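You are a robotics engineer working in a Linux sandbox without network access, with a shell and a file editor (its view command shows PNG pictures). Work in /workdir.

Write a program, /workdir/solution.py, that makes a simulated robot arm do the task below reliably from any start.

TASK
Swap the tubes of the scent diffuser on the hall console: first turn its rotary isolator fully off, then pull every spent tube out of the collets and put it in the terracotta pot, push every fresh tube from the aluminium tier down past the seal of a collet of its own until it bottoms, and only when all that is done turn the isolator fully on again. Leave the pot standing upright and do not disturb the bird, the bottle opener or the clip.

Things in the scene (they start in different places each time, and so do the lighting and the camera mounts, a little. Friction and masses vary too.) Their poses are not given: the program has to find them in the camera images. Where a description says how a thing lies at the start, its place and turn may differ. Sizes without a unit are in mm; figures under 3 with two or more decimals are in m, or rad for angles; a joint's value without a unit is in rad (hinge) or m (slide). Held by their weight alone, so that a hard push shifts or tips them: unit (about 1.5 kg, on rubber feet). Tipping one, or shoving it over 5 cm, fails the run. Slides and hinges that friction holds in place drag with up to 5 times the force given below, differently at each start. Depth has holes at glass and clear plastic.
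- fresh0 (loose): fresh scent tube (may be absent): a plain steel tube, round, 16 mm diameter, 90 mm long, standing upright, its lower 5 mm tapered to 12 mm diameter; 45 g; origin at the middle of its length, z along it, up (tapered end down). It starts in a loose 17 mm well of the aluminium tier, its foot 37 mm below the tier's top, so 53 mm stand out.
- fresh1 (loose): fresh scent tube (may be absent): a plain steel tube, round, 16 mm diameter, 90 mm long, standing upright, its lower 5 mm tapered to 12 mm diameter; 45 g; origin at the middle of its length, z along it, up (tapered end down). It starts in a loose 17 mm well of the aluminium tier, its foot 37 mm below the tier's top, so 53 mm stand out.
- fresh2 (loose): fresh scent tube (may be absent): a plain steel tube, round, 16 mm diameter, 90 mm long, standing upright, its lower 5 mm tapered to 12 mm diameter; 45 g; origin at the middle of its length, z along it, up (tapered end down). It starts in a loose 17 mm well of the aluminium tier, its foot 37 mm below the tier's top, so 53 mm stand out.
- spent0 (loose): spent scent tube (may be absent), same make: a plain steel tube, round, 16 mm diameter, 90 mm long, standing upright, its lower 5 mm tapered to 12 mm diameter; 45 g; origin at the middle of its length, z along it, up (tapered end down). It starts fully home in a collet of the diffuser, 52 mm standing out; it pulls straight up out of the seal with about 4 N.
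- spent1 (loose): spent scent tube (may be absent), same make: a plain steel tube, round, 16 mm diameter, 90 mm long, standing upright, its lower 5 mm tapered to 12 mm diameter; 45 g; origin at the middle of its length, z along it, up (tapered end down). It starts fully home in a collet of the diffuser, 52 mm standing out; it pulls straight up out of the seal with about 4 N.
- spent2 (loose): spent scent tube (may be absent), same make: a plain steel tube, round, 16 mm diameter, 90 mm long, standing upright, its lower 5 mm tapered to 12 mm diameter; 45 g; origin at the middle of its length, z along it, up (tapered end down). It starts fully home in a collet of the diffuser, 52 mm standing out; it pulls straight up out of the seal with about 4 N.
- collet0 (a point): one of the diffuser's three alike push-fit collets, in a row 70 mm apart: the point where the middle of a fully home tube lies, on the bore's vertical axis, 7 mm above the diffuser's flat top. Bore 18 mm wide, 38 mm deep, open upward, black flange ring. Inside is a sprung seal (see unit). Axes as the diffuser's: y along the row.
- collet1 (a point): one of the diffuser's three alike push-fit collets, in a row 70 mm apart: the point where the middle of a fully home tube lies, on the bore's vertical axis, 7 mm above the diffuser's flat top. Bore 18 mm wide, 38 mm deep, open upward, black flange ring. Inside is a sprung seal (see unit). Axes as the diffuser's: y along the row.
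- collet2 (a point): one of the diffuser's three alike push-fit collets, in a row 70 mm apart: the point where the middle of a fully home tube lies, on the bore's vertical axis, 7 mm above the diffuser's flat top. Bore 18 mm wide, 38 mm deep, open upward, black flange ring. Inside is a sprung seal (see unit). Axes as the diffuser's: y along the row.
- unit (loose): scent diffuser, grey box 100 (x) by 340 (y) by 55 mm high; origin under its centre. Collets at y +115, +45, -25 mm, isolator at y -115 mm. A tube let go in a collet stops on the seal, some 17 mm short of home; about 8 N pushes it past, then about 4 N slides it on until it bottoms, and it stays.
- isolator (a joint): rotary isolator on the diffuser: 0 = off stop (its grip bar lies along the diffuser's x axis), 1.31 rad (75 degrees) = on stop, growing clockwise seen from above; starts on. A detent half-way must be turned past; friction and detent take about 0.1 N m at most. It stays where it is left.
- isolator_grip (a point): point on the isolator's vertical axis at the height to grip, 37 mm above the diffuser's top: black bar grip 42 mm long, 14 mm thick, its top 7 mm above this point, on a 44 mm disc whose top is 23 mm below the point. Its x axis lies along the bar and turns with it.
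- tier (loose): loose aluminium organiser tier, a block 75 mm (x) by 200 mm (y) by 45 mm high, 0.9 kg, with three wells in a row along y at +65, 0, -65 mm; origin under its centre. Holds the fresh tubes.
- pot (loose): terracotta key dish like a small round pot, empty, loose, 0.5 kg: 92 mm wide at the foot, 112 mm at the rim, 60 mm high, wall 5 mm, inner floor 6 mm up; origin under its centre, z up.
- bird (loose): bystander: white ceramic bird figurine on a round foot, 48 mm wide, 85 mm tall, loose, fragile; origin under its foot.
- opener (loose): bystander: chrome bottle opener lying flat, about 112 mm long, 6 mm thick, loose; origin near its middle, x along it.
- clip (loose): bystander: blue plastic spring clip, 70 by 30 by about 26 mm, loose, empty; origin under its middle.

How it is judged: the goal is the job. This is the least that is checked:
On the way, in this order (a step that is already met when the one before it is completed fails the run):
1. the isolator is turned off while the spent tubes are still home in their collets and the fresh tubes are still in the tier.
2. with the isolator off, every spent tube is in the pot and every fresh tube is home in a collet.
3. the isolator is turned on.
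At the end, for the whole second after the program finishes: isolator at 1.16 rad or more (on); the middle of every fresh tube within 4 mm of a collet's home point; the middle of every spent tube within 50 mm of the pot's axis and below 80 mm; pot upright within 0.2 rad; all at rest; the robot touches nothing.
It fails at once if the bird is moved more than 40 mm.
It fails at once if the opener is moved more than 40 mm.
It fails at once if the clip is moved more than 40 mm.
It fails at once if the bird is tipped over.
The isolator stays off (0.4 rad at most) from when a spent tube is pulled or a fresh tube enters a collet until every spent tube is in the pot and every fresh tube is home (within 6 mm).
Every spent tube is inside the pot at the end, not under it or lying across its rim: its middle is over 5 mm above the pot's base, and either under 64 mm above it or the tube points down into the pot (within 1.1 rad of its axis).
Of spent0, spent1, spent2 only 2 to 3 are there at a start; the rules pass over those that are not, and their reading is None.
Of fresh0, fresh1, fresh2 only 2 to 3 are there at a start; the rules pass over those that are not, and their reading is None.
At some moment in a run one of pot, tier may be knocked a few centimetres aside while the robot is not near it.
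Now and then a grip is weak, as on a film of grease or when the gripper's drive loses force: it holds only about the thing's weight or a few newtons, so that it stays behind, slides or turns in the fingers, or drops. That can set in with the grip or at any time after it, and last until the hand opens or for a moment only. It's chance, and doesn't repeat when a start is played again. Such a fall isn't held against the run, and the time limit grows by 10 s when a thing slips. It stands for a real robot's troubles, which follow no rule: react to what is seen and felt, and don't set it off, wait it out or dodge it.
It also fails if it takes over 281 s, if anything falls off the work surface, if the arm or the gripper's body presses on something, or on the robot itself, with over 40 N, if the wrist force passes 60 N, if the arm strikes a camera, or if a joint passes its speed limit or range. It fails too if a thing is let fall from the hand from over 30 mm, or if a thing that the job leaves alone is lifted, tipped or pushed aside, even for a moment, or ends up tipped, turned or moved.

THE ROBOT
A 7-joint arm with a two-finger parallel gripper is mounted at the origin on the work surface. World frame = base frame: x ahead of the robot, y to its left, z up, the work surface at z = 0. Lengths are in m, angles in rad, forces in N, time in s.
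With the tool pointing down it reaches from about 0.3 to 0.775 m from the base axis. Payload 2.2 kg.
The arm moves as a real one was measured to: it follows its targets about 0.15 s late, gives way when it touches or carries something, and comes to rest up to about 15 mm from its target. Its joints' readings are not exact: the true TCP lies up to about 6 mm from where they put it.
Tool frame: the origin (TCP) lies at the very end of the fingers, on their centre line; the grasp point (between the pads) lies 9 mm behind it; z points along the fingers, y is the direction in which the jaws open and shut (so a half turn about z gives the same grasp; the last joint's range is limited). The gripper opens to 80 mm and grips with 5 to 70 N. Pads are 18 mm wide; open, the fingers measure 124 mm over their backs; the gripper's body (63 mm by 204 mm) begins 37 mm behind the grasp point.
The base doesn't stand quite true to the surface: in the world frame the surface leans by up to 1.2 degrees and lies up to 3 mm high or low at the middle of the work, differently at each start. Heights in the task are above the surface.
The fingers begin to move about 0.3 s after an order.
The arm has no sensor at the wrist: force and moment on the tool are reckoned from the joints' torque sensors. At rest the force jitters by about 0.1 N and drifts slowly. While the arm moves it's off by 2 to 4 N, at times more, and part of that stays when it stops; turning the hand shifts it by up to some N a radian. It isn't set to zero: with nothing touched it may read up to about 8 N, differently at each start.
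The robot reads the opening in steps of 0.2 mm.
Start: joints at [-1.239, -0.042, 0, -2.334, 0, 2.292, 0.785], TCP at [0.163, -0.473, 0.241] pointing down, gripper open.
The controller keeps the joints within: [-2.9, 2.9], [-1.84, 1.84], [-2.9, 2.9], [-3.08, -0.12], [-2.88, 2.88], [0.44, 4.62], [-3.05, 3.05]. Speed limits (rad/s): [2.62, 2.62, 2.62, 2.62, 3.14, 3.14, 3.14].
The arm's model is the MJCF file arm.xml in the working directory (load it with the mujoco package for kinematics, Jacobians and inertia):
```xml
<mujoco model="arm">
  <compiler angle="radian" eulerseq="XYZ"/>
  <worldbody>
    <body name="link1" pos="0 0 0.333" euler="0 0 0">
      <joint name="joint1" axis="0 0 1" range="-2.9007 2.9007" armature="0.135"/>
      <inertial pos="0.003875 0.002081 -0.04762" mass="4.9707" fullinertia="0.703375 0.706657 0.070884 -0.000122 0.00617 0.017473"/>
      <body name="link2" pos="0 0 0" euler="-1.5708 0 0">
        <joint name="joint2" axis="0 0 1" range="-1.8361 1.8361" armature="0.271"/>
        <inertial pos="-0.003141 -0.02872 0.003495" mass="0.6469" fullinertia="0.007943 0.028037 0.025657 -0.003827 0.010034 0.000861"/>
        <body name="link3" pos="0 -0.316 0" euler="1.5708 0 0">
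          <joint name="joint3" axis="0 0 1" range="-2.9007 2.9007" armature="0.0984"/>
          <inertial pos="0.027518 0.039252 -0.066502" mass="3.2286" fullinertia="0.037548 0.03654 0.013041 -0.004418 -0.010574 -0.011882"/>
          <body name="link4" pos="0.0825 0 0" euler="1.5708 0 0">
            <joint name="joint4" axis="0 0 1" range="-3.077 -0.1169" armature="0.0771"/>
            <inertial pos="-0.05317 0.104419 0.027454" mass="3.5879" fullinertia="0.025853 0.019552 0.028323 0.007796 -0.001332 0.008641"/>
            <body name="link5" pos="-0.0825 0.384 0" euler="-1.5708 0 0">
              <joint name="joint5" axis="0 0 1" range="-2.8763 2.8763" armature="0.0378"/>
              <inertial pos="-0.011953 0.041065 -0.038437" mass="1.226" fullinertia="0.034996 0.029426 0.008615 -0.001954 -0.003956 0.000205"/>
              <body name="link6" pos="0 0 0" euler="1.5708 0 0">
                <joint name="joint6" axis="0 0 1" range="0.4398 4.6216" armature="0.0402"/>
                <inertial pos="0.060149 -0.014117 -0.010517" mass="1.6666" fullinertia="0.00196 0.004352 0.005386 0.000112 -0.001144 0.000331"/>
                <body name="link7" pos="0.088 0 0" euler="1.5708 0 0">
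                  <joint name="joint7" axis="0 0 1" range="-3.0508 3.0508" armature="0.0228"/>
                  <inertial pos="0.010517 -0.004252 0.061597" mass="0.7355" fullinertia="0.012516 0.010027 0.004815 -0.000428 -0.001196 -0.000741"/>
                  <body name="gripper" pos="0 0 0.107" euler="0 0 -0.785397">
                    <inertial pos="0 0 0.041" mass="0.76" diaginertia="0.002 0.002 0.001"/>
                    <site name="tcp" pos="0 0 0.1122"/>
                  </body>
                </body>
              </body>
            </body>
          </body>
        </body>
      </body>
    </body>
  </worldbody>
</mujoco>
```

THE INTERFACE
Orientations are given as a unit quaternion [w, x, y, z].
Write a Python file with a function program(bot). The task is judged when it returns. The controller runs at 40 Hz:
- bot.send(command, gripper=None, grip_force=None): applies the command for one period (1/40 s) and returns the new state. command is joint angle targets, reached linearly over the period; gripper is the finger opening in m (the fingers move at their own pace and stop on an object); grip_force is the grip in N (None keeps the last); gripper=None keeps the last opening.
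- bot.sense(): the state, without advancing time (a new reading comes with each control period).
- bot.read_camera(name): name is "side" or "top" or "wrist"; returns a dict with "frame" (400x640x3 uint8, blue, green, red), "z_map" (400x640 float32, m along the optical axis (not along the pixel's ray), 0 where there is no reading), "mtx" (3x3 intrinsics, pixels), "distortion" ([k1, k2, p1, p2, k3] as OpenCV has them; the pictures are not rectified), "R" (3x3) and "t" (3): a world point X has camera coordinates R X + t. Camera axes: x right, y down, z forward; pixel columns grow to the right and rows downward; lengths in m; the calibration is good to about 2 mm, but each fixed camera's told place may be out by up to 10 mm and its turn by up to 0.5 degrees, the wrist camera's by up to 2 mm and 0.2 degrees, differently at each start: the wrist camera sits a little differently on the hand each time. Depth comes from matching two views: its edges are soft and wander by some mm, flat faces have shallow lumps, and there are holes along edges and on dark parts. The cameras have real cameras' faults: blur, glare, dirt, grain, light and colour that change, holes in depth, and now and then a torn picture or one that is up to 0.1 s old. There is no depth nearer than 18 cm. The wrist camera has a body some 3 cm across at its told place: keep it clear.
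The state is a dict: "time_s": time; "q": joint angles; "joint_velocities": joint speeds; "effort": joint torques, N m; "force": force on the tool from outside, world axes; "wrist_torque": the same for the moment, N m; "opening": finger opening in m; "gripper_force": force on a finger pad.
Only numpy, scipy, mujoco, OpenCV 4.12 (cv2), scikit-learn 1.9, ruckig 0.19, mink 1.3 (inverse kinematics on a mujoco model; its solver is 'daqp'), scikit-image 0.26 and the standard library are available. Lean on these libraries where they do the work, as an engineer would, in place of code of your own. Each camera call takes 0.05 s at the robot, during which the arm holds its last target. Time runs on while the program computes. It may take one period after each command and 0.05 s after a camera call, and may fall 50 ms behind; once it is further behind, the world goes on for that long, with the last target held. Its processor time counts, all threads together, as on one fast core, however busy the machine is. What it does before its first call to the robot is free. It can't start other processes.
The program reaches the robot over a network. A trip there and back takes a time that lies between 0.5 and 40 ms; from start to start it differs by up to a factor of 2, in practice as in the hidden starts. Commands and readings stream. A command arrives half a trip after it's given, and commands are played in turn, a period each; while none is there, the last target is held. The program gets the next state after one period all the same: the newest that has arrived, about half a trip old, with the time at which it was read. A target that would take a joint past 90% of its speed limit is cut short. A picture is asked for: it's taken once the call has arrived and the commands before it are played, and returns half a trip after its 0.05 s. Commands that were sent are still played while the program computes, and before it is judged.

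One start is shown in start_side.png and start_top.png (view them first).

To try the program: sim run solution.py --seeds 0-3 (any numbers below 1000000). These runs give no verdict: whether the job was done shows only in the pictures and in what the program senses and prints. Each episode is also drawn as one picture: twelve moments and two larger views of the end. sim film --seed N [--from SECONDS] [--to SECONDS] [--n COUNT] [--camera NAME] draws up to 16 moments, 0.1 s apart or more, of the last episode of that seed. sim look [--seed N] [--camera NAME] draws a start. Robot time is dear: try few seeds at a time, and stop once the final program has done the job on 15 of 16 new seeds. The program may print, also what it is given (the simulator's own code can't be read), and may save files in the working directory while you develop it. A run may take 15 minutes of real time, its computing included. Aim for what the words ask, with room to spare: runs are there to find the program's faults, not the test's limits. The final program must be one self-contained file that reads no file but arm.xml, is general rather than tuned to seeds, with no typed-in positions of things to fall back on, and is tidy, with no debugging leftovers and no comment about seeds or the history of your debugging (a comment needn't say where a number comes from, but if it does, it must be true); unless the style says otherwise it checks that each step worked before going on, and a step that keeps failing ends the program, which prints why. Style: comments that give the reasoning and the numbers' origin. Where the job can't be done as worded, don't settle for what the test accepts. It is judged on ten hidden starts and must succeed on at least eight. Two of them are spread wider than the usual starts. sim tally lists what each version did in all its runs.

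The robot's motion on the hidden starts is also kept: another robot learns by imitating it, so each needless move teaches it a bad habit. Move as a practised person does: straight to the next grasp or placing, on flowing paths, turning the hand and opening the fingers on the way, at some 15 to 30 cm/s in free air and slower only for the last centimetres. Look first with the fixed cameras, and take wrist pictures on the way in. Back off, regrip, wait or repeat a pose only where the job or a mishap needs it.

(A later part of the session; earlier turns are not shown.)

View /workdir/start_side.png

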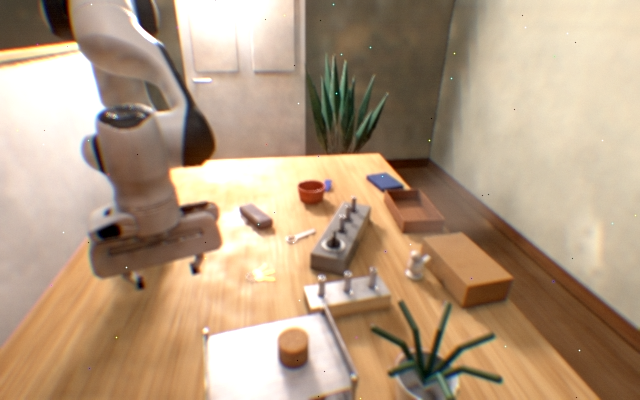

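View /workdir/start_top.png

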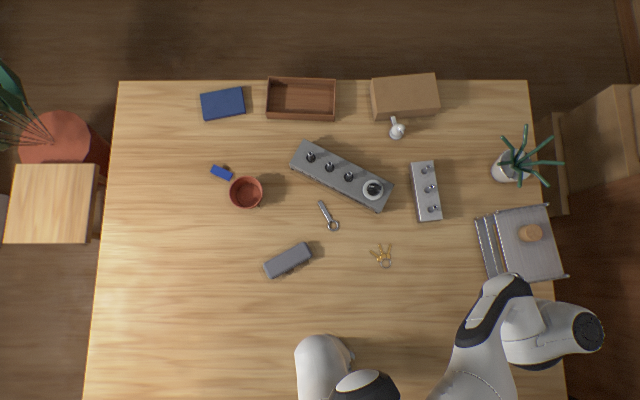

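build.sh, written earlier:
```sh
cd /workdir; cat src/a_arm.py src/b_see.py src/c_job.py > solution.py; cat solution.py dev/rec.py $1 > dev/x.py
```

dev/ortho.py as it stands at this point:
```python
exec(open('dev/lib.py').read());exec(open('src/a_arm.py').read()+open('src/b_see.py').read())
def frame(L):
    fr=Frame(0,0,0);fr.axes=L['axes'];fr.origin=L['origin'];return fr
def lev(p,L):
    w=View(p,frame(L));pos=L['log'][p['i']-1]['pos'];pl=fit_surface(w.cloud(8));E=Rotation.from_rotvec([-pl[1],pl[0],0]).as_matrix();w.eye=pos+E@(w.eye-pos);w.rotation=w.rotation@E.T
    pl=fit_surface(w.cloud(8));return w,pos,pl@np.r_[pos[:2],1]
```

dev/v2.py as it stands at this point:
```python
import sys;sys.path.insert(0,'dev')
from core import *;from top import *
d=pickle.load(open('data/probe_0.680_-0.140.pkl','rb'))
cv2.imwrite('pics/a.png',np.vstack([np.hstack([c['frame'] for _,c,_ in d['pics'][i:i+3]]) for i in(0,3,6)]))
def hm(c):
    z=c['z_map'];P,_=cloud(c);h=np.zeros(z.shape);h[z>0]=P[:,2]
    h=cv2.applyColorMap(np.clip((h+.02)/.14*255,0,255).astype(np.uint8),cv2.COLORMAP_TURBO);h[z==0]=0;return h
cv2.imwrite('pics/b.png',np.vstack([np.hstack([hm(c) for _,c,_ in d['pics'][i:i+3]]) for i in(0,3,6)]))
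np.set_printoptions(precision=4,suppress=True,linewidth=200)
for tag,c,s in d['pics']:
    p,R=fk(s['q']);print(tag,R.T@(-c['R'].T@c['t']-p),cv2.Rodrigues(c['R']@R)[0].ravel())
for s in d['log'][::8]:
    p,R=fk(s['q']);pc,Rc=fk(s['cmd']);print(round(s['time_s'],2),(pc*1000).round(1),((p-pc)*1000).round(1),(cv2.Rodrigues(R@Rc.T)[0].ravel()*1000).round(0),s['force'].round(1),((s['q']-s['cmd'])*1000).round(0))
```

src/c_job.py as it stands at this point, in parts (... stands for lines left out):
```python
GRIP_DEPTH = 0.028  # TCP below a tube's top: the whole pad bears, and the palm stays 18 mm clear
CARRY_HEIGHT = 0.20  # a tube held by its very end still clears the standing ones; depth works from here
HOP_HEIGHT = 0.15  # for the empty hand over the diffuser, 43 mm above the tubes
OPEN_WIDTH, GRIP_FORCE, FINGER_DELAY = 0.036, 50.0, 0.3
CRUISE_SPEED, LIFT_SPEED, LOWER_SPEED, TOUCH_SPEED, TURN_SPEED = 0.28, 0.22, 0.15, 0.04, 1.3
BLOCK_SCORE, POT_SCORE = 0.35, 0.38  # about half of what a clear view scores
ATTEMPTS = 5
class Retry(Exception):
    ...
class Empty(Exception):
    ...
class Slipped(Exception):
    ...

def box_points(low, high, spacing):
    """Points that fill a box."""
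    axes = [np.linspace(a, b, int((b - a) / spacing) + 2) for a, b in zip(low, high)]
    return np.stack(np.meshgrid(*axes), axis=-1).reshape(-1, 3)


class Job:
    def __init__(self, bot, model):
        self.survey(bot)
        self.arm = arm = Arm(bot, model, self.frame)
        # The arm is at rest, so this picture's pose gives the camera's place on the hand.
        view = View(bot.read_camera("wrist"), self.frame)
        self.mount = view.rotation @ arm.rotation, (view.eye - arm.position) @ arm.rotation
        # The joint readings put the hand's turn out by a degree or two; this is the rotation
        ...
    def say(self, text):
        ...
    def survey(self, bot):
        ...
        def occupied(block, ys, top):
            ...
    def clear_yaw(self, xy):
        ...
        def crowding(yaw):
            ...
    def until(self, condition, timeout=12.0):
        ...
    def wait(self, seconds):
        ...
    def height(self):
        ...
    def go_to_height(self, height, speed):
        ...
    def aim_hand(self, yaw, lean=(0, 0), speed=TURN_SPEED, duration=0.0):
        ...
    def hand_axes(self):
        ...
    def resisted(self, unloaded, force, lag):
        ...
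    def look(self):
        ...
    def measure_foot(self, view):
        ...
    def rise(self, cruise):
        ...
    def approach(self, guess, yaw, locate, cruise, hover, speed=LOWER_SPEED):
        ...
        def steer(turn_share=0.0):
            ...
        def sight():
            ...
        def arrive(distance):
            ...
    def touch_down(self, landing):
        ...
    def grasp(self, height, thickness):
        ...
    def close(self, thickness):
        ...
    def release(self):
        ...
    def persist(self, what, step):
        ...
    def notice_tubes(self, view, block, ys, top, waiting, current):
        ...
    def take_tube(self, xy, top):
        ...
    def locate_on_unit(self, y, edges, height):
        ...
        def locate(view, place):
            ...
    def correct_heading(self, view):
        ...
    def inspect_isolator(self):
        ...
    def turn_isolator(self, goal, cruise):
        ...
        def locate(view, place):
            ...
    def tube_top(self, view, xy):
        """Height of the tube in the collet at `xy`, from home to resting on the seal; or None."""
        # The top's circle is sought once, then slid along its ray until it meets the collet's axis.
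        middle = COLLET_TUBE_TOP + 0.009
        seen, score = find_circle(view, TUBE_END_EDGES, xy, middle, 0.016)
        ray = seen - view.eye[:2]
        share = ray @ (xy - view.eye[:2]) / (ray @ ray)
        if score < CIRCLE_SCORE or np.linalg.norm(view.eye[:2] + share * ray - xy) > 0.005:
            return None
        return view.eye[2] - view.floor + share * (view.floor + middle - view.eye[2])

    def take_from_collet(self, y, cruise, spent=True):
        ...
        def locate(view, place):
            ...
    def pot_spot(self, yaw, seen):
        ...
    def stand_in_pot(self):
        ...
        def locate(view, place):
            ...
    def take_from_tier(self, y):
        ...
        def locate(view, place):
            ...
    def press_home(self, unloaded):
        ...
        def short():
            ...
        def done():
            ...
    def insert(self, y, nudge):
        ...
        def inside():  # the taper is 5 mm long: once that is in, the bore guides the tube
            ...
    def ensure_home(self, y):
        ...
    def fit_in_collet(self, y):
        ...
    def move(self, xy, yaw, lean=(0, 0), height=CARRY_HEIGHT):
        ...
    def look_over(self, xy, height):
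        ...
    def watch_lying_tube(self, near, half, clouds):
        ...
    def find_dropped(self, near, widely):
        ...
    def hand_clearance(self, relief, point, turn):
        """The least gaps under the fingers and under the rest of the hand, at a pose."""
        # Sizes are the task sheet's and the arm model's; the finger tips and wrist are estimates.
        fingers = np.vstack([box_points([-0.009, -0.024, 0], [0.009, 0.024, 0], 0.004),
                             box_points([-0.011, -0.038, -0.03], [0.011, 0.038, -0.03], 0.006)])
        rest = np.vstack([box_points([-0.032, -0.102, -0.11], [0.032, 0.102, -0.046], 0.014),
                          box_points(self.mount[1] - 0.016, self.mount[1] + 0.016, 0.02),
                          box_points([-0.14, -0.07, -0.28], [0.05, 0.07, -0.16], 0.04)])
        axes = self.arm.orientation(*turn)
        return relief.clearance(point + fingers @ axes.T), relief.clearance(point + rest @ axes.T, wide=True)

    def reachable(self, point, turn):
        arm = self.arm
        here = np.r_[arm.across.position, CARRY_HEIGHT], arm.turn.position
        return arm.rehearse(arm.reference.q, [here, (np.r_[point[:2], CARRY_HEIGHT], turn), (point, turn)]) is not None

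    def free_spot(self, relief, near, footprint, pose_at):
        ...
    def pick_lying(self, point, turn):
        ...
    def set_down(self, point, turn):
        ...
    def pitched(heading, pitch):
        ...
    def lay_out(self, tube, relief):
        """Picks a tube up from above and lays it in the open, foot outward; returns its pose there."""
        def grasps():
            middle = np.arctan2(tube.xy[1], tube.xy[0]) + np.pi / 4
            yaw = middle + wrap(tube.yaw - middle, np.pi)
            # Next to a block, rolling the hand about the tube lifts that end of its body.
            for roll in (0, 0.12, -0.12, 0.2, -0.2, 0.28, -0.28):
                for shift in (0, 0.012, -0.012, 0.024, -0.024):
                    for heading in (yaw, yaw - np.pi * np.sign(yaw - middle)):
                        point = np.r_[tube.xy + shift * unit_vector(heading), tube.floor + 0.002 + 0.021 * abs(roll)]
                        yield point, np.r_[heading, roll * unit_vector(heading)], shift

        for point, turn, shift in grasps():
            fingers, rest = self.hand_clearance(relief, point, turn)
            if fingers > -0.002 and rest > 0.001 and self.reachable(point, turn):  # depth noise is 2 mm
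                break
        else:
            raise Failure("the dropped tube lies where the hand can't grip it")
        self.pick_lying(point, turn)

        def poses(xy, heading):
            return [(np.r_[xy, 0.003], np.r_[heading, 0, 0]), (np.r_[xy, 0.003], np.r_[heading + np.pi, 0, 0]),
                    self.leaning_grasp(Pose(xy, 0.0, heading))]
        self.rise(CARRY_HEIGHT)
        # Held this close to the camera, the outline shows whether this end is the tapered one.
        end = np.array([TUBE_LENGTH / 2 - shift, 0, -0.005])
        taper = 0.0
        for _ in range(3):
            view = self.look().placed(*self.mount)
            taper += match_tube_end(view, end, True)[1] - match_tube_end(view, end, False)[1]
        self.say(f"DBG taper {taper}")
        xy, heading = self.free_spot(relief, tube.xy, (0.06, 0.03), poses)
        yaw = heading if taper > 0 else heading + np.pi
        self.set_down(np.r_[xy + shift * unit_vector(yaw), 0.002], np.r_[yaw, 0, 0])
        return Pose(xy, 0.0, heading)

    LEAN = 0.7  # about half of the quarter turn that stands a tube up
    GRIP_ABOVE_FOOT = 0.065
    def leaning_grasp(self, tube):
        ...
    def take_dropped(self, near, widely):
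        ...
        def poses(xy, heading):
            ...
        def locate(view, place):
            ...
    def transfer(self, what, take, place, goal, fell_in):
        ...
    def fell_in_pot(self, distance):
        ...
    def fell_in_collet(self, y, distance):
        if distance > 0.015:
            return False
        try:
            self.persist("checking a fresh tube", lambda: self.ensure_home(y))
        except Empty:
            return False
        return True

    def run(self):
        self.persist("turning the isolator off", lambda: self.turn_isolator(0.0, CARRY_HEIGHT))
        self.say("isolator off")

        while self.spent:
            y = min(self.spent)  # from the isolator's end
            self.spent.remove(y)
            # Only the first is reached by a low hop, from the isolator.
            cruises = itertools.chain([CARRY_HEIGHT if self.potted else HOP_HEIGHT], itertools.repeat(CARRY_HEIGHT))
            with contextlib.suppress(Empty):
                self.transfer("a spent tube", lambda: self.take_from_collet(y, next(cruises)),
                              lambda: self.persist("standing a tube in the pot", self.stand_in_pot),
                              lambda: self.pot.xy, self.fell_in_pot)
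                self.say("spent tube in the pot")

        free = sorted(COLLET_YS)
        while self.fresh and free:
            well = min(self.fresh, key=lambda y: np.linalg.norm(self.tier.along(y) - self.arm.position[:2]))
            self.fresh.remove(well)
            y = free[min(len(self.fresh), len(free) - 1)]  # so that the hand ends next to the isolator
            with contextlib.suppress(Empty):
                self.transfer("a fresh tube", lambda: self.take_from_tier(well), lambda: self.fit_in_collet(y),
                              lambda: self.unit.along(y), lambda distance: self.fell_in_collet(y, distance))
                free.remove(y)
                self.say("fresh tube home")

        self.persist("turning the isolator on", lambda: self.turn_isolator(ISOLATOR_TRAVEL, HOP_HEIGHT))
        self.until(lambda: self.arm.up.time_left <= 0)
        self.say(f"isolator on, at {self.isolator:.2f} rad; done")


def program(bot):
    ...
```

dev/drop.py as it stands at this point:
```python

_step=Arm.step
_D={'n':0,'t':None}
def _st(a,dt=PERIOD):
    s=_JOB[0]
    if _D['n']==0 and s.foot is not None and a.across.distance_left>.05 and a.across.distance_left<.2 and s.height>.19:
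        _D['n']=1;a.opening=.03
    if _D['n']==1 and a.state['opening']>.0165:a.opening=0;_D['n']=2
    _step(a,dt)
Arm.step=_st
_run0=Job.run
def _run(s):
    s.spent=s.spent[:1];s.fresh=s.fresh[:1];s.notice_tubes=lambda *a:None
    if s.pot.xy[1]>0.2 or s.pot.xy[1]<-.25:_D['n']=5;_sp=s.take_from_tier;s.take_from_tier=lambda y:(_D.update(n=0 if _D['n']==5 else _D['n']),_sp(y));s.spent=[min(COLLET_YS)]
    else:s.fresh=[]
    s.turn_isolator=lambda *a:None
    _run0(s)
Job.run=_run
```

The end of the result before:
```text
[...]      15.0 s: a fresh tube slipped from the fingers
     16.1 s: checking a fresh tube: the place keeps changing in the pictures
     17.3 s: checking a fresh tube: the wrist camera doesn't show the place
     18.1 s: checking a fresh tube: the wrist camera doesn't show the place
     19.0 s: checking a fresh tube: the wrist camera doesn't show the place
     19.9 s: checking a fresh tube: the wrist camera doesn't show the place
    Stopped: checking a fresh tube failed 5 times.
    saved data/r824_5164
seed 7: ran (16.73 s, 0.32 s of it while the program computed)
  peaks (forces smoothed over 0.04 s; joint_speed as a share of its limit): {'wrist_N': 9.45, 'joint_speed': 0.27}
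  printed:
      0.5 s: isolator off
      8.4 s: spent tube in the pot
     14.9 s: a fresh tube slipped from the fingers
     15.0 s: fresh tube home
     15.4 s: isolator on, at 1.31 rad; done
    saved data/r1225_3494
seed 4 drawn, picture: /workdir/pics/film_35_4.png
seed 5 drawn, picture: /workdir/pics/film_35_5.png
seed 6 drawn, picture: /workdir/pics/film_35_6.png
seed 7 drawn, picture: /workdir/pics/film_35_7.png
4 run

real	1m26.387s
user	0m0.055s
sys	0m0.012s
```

```bash
cd /workdir; python - <<'E'
exec(open('dev/lib.py').read())
ims=[]
for d in('r6339_1493','r165_3598','r824_5164','r1225_3494'):
    L,P=load('data/'+d);l=L['log']
    i=next(i for i in range(len(l)-1,0,-1) if l[i]['foot'] is not None)
    print(d,[(round(s['time_s'],2),round(s['opening']*1e3,1),round(s['gripper_force'])) for s in l[i-40:i+2:3]],l[i]['pos']*1000)
    k=[p for p in P if p['i']>i];ims+=[p['frame'] for p in ([p for p in P if p['i']<=i][-1],k[0],k[-1])]
sheet(ims,3,'pics/a.png',.9)
E
```

View /workdir/pics/a.png

```text
r6339_1493 [(14.54, 15.6, 13), (14.62, 15.6, 13), (14.69, 15.6, 13), (14.77, 15.6, 13), (14.84, 15.6, 13), (14.92, 15.6, 13), (14.99, 15.6, 13), (15.07, 15.6, 13), (15.14, 17.7, 0), (15.3, 28.9, 0), (15.46, 30.0, 0), (15.53, 26.5, 0), (15.61, 19.9, 0), (15.68, 12.7, 0)] [598.7  45.2 203.4]
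r165_3598 [(5.97, 15.0, 50), (6.05, 15.0, 50), (6.12, 15.0, 50), (6.2, 15.0, 50), (6.28, 15.0, 50), (6.35, 15.0, 50), (6.42, 15.0, 50), (6.5, 15.2, 27), (6.58, 19.7, 0), (6.72, 29.1, 0), (6.79, 29.8, 0), (6.93, 26.5, 0), (7.01, 19.9, 0), (7.08, 12.7, 0)] [ 493.3 -226.8  198.4]
r824_5164 [(13.86, 15.0, 50), (13.93, 15.0, 50), (14.01, 15.0, 50), (14.08, 15.0, 50), (14.16, 15.0, 50), (14.23, 15.0, 50), (14.31, 15.0, 50), (14.38, 15.0, 50), (14.46, 16.8, 0), (14.62, 28.5, 0), (14.78, 30.0, 0), (14.85, 27.3, 0), (14.93, 20.7, 0), (15.0, 13.5, 0)] [590.1 -50.9 205.3]
r1225_3494 [(13.78, 15.0, 50), (13.85, 15.0, 50), (13.93, 15.0, 50), (14.0, 15.0, 50), (14.07, 15.0, 50), (14.15, 15.0, 50), (14.22, 15.0, 50), (14.3, 15.0, 50), (14.38, 16.8, 0), (14.53, 28.5, 0), (14.61, 29.6, 0), (14.77, 27.3, 0), (14.84, 20.7, 0), (14.92, 13.5, 0)] [621.5 -55.2 196.8]
```

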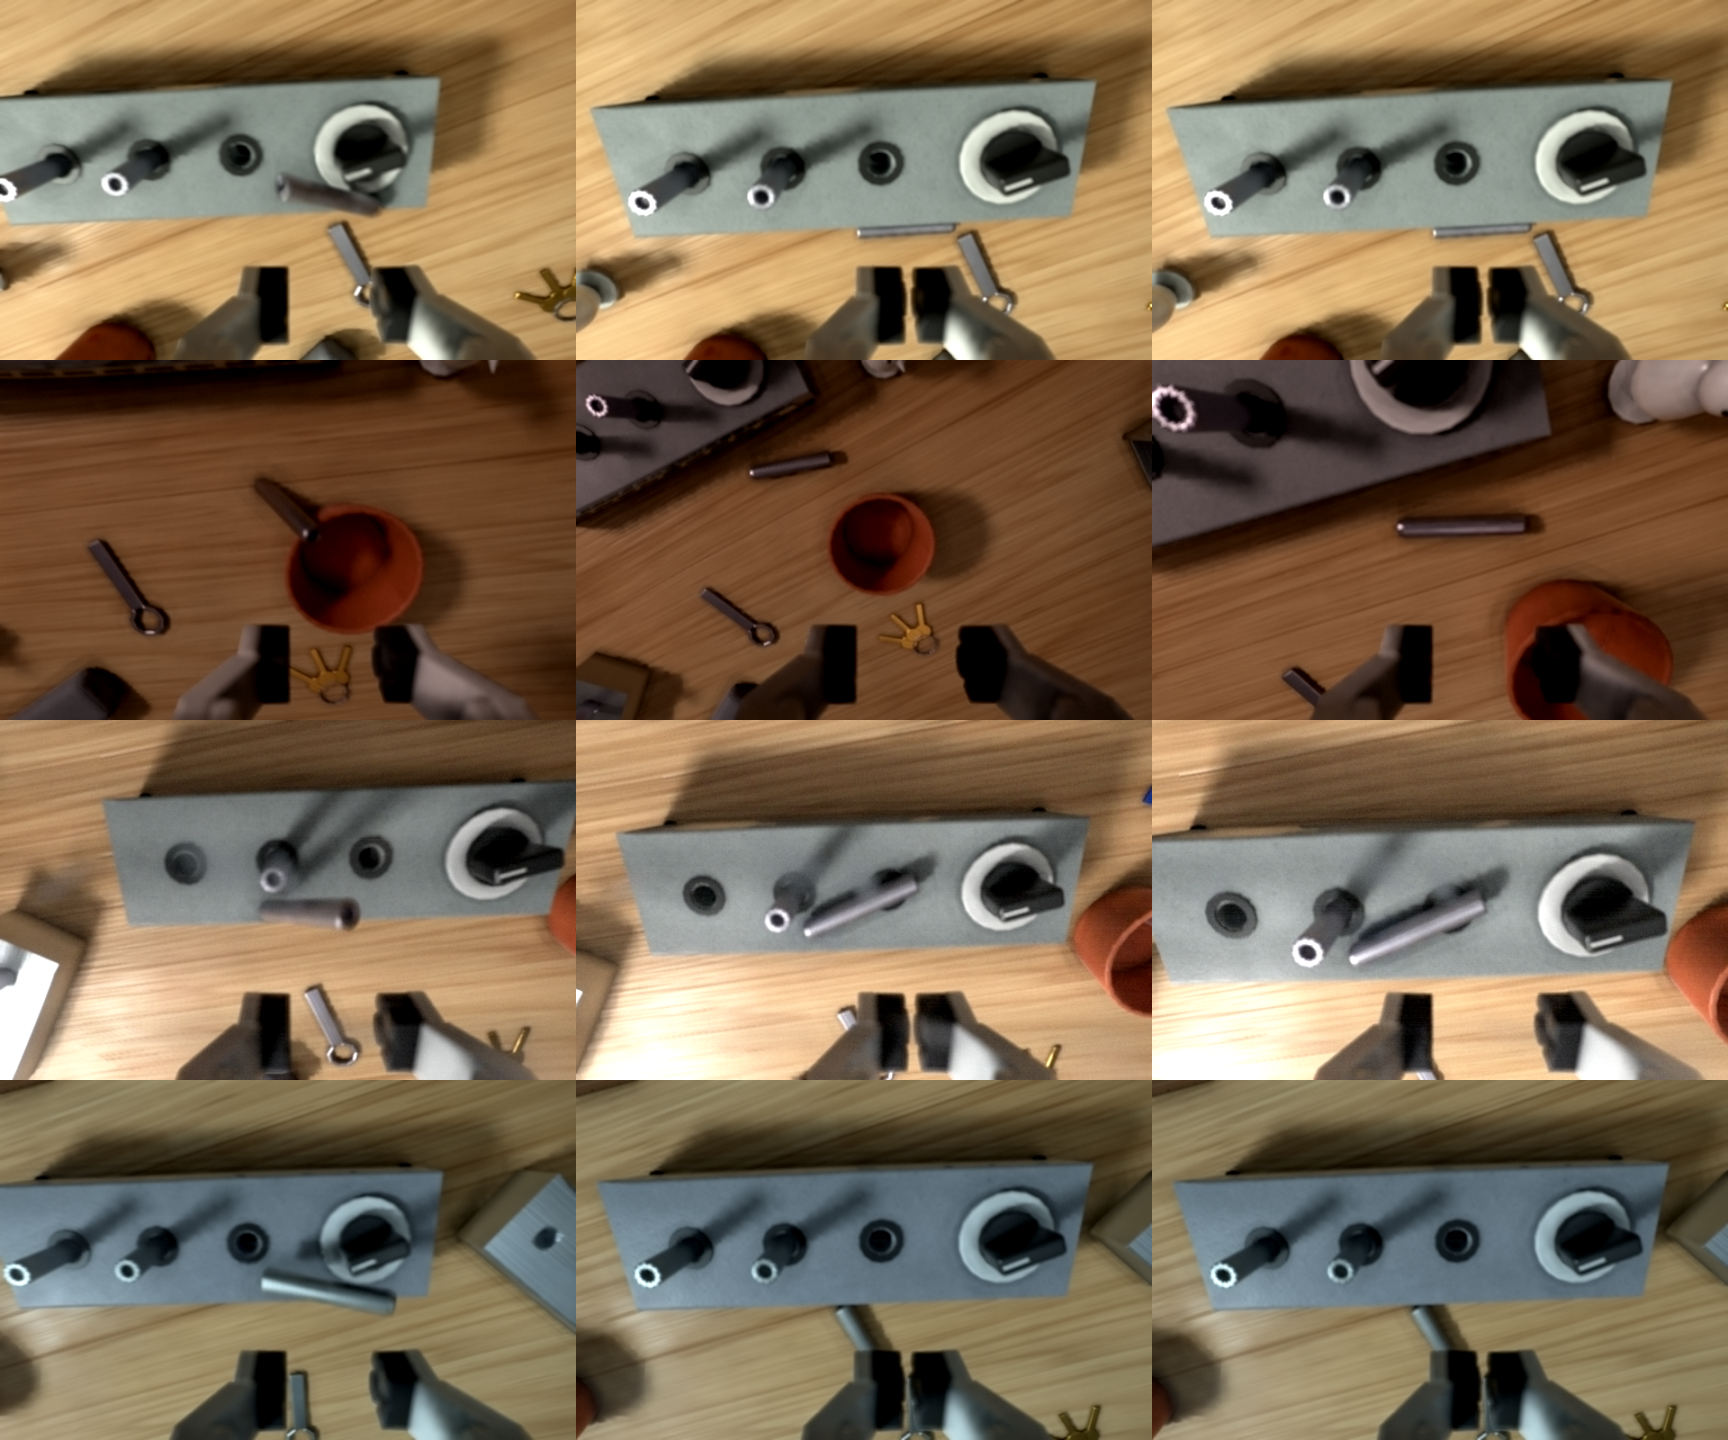

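```bash
cd /workdir; python - <<'E'
s=open('src/c_job.py').read()
s=s.replace("""        if score < CIRCLE_SCORE or np.linalg.norm(view.eye[:2] + share * ray - xy) > 0.005:
            return None
        return view.eye[2] - view.floor + share * (view.floor + middle - view.eye[2])
""","""        top = view.eye[2] - view.floor + share * (view.floor + middle - view.eye[2])
        on_axis = np.linalg.norm(view.eye[:2] + share * ray - xy) < 0.005
        # A circle far lower than a tube's top could be is the empty bore.
        return top if score > CIRCLE_SCORE and on_axis and abs(top - middle) < 0.02 else None
""")
a=s.index("        if distance > 0.015:");b=s.index("    def run(self)")
s=s[:a]+'''        """A tube lost over its collet may have dropped onto the seal; it is then pushed home."""
        if distance > 0.02:
            return False
        self.move(self.unit.along(y), self.off_yaw)
        view = self.look()
        if tube_evidence(view, self.unit.along(y), view.floor + COLLET_TUBE_TOP) < 0.5:
            return False
        self.persist("checking a fresh tube", lambda: self.ensure_home(y))
        return True

'''+s[b:]
a=s.index("            # Next to a block, rolling");b=s.index("        for point, turn, shift in grasps")
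s=s[:a]+'''            # Next to a block, rolling the hand about the tube lifts that end of its body.  A grasp
            # somewhat askew also does, as the closing jaws swing the tube into line.
            for askew, roll, shift in itertools.product(
                    (0, 0.35, -0.35), (0, 0.12, -0.12, 0.2, -0.2, 0.28, -0.28), (0, 0.018, -0.018, 0.034, -0.034)):
                for heading in (yaw, yaw - np.pi * np.sign(yaw - middle)):
                    point = np.r_[tube.xy + shift * unit_vector(heading), tube.floor + 0.002 + 0.021 * abs(roll)]
                    yield point, np.r_[heading + askew, roll * unit_vector(heading + askew)], shift

'''+s[b:]
s=s.replace("""        self.pick_lying(point, turn)

""","""        self.say(f"DBG grasp {point} {turn} {shift} {fingers} {rest}")
        self.pick_lying(point, turn)

""")
# shapes built once
a=s.index("        # Sizes are the task sheet's and the arm model's");b=s.index("    def reachable")
s=s[:a]+'''        axes = self.arm.orientation(*turn)
        rest = np.vstack([HAND_POINTS, self.mount[1] + CAMERA_POINTS])
        return relief.clearance(point + FINGER_POINTS @ axes.T), relief.clearance(point + rest @ axes.T, wide=True)

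'''+s[b:]
s=s.replace('''class Job:
''','''# The hand in the tool frame.  The body's and camera's sizes are the task sheet's; those of the
# fingers (30 mm open) and of the wrist are estimates from pictures and the arm's model.
FINGER_POINTS = np.vstack([box_points([-0.009, -0.024, 0], [0.009, 0.024, 0], 0.004),
                           box_points([-0.011, -0.038, -0.03], [0.011, 0.038, -0.03], 0.006)])
HAND_POINTS = np.vstack([box_points([-0.032, -0.102, -0.11], [0.032, 0.102, -0.046], 0.014),
                         box_points([-0.14, -0.07, -0.28], [0.05, 0.07, -0.16], 0.04)])
CAMERA_POINTS = box_points([-0.016] * 3, [0.016] * 3, 0.02)


class Job:
''')
open('src/c_job.py','w').write(s)
s=open('dev/drop.py').read()
s=s.replace("a.opening=0;_D['n']=2","_D['n']=2;raise Slipped").replace("a.across.distance_left<.2 ","a.across.distance_left<.26 ")
open('dev/drop.py','w').write(s)
E
cat > dev/d.sh <<'E'
cd /workdir; rm -rf data/r[0-9]*; sh dev/build.sh dev/drop.py; sed -i 's/cruises = itertools.chain(\[CARRY_HEIGHT if self.potted else HOP_HEIGHT\]/cruises = itertools.chain([CARRY_HEIGHT]/' dev/x.py; sim run dev/x.py --seeds $1
E
sh dev/d.sh 4-7
```

```text
seed 4: ran (25.96 s, 0.9 s of it while the program computed)
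  peaks (forces smoothed over 0.04 s; joint_speed as a share of its limit): {'wrist_N': 16.41, 'joint_speed': 0.46}
  printed:
      0.4 s: isolator off
      8.4 s: spent tube in the pot
     14.8 s: a fresh tube slipped from the fingers
     19.2 s: DBG grasp [ 0.41488625 -0.08728641  0.0062    ] [-1.62071581 -0.00997975 -0.19975086] 0.034 0.0011144828777269458 0.015710862331137915
     24.5 s: DBG taper 0.06929361820220947
    Stopped: there is no free place to set the dropped tube down.
    saved data/r6339_1493
seed 5: ran (24.51 s, 1.43 s of it while the program computed)
  peaks (forces smoothed over 0.04 s; joint_speed as a share of its limit): {'wrist_N': 11.31, 'joint_speed': 0.52}
  printed:
      0.4 s: isolator off
      6.4 s: a spent tube slipped from the fingers
     17.1 s: DBG grasp [ 0.52624687 -0.17218542  0.002     ] [-2.18152214 -0.         -0.        ] 0.018 0.0014612578089321319 0.004176186951999443
     22.8 s: DBG taper -0.07721841335296631
    Stopped: there is no free place to set the dropped tube down.
    saved data/r165_3598
seed 6: ran (25.83 s, 0.87 s of it while the program computed)
  peaks (forces smoothed over 0.04 s; joint_speed as a share of its limit): {'wrist_N': 9.79, 'joint_speed': 0.52}
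  printed:
      0.4 s: isolator off
      7.9 s: spent tube in the pot
     14.3 s: a fresh tube slipped from the fingers
     18.6 s: DBG grasp [ 0.50225455 -0.02667031  0.00788   ] [ 1.25253232 -0.0876171  -0.26593842] -0.034 0.0008903907676626323 0.002346172752530365
     24.3 s: DBG taper 0.026051759719848633
    Stopped: there is no free place to set the dropped tube down.
    saved data/r824_5164
seed 7: ran (27.7 s, 0.56 s of it while the program computed)
  peaks (forces smoothed over 0.04 s; joint_speed as a share of its limit): {'wrist_N': 9.62, 'joint_speed': 0.61}
  printed:
      0.5 s: isolator off
      8.7 s: spent tube in the pot
     14.6 s: a fresh tube slipped from the fingers
     19.7 s: DBG grasp [ 0.40925941 -0.23899736  0.002     ] [ 2.08996762 -0.          0.        ] 0.018 0.0004963088788842536 0.03543851106884268
     26.2 s: DBG taper -0.07996582984924316
    Stopped: there is no free place to set the dropped tube down.
    saved data/r1225_3494
seed 4 drawn, picture: /workdir/pics/film_39_4.png
seed 5 drawn, picture: /workdir/pics/film_39_5.png
seed 6 drawn, picture: /workdir/pics/film_39_6.png
seed 7 drawn, picture: /workdir/pics/film_39_7.png
4 run
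```

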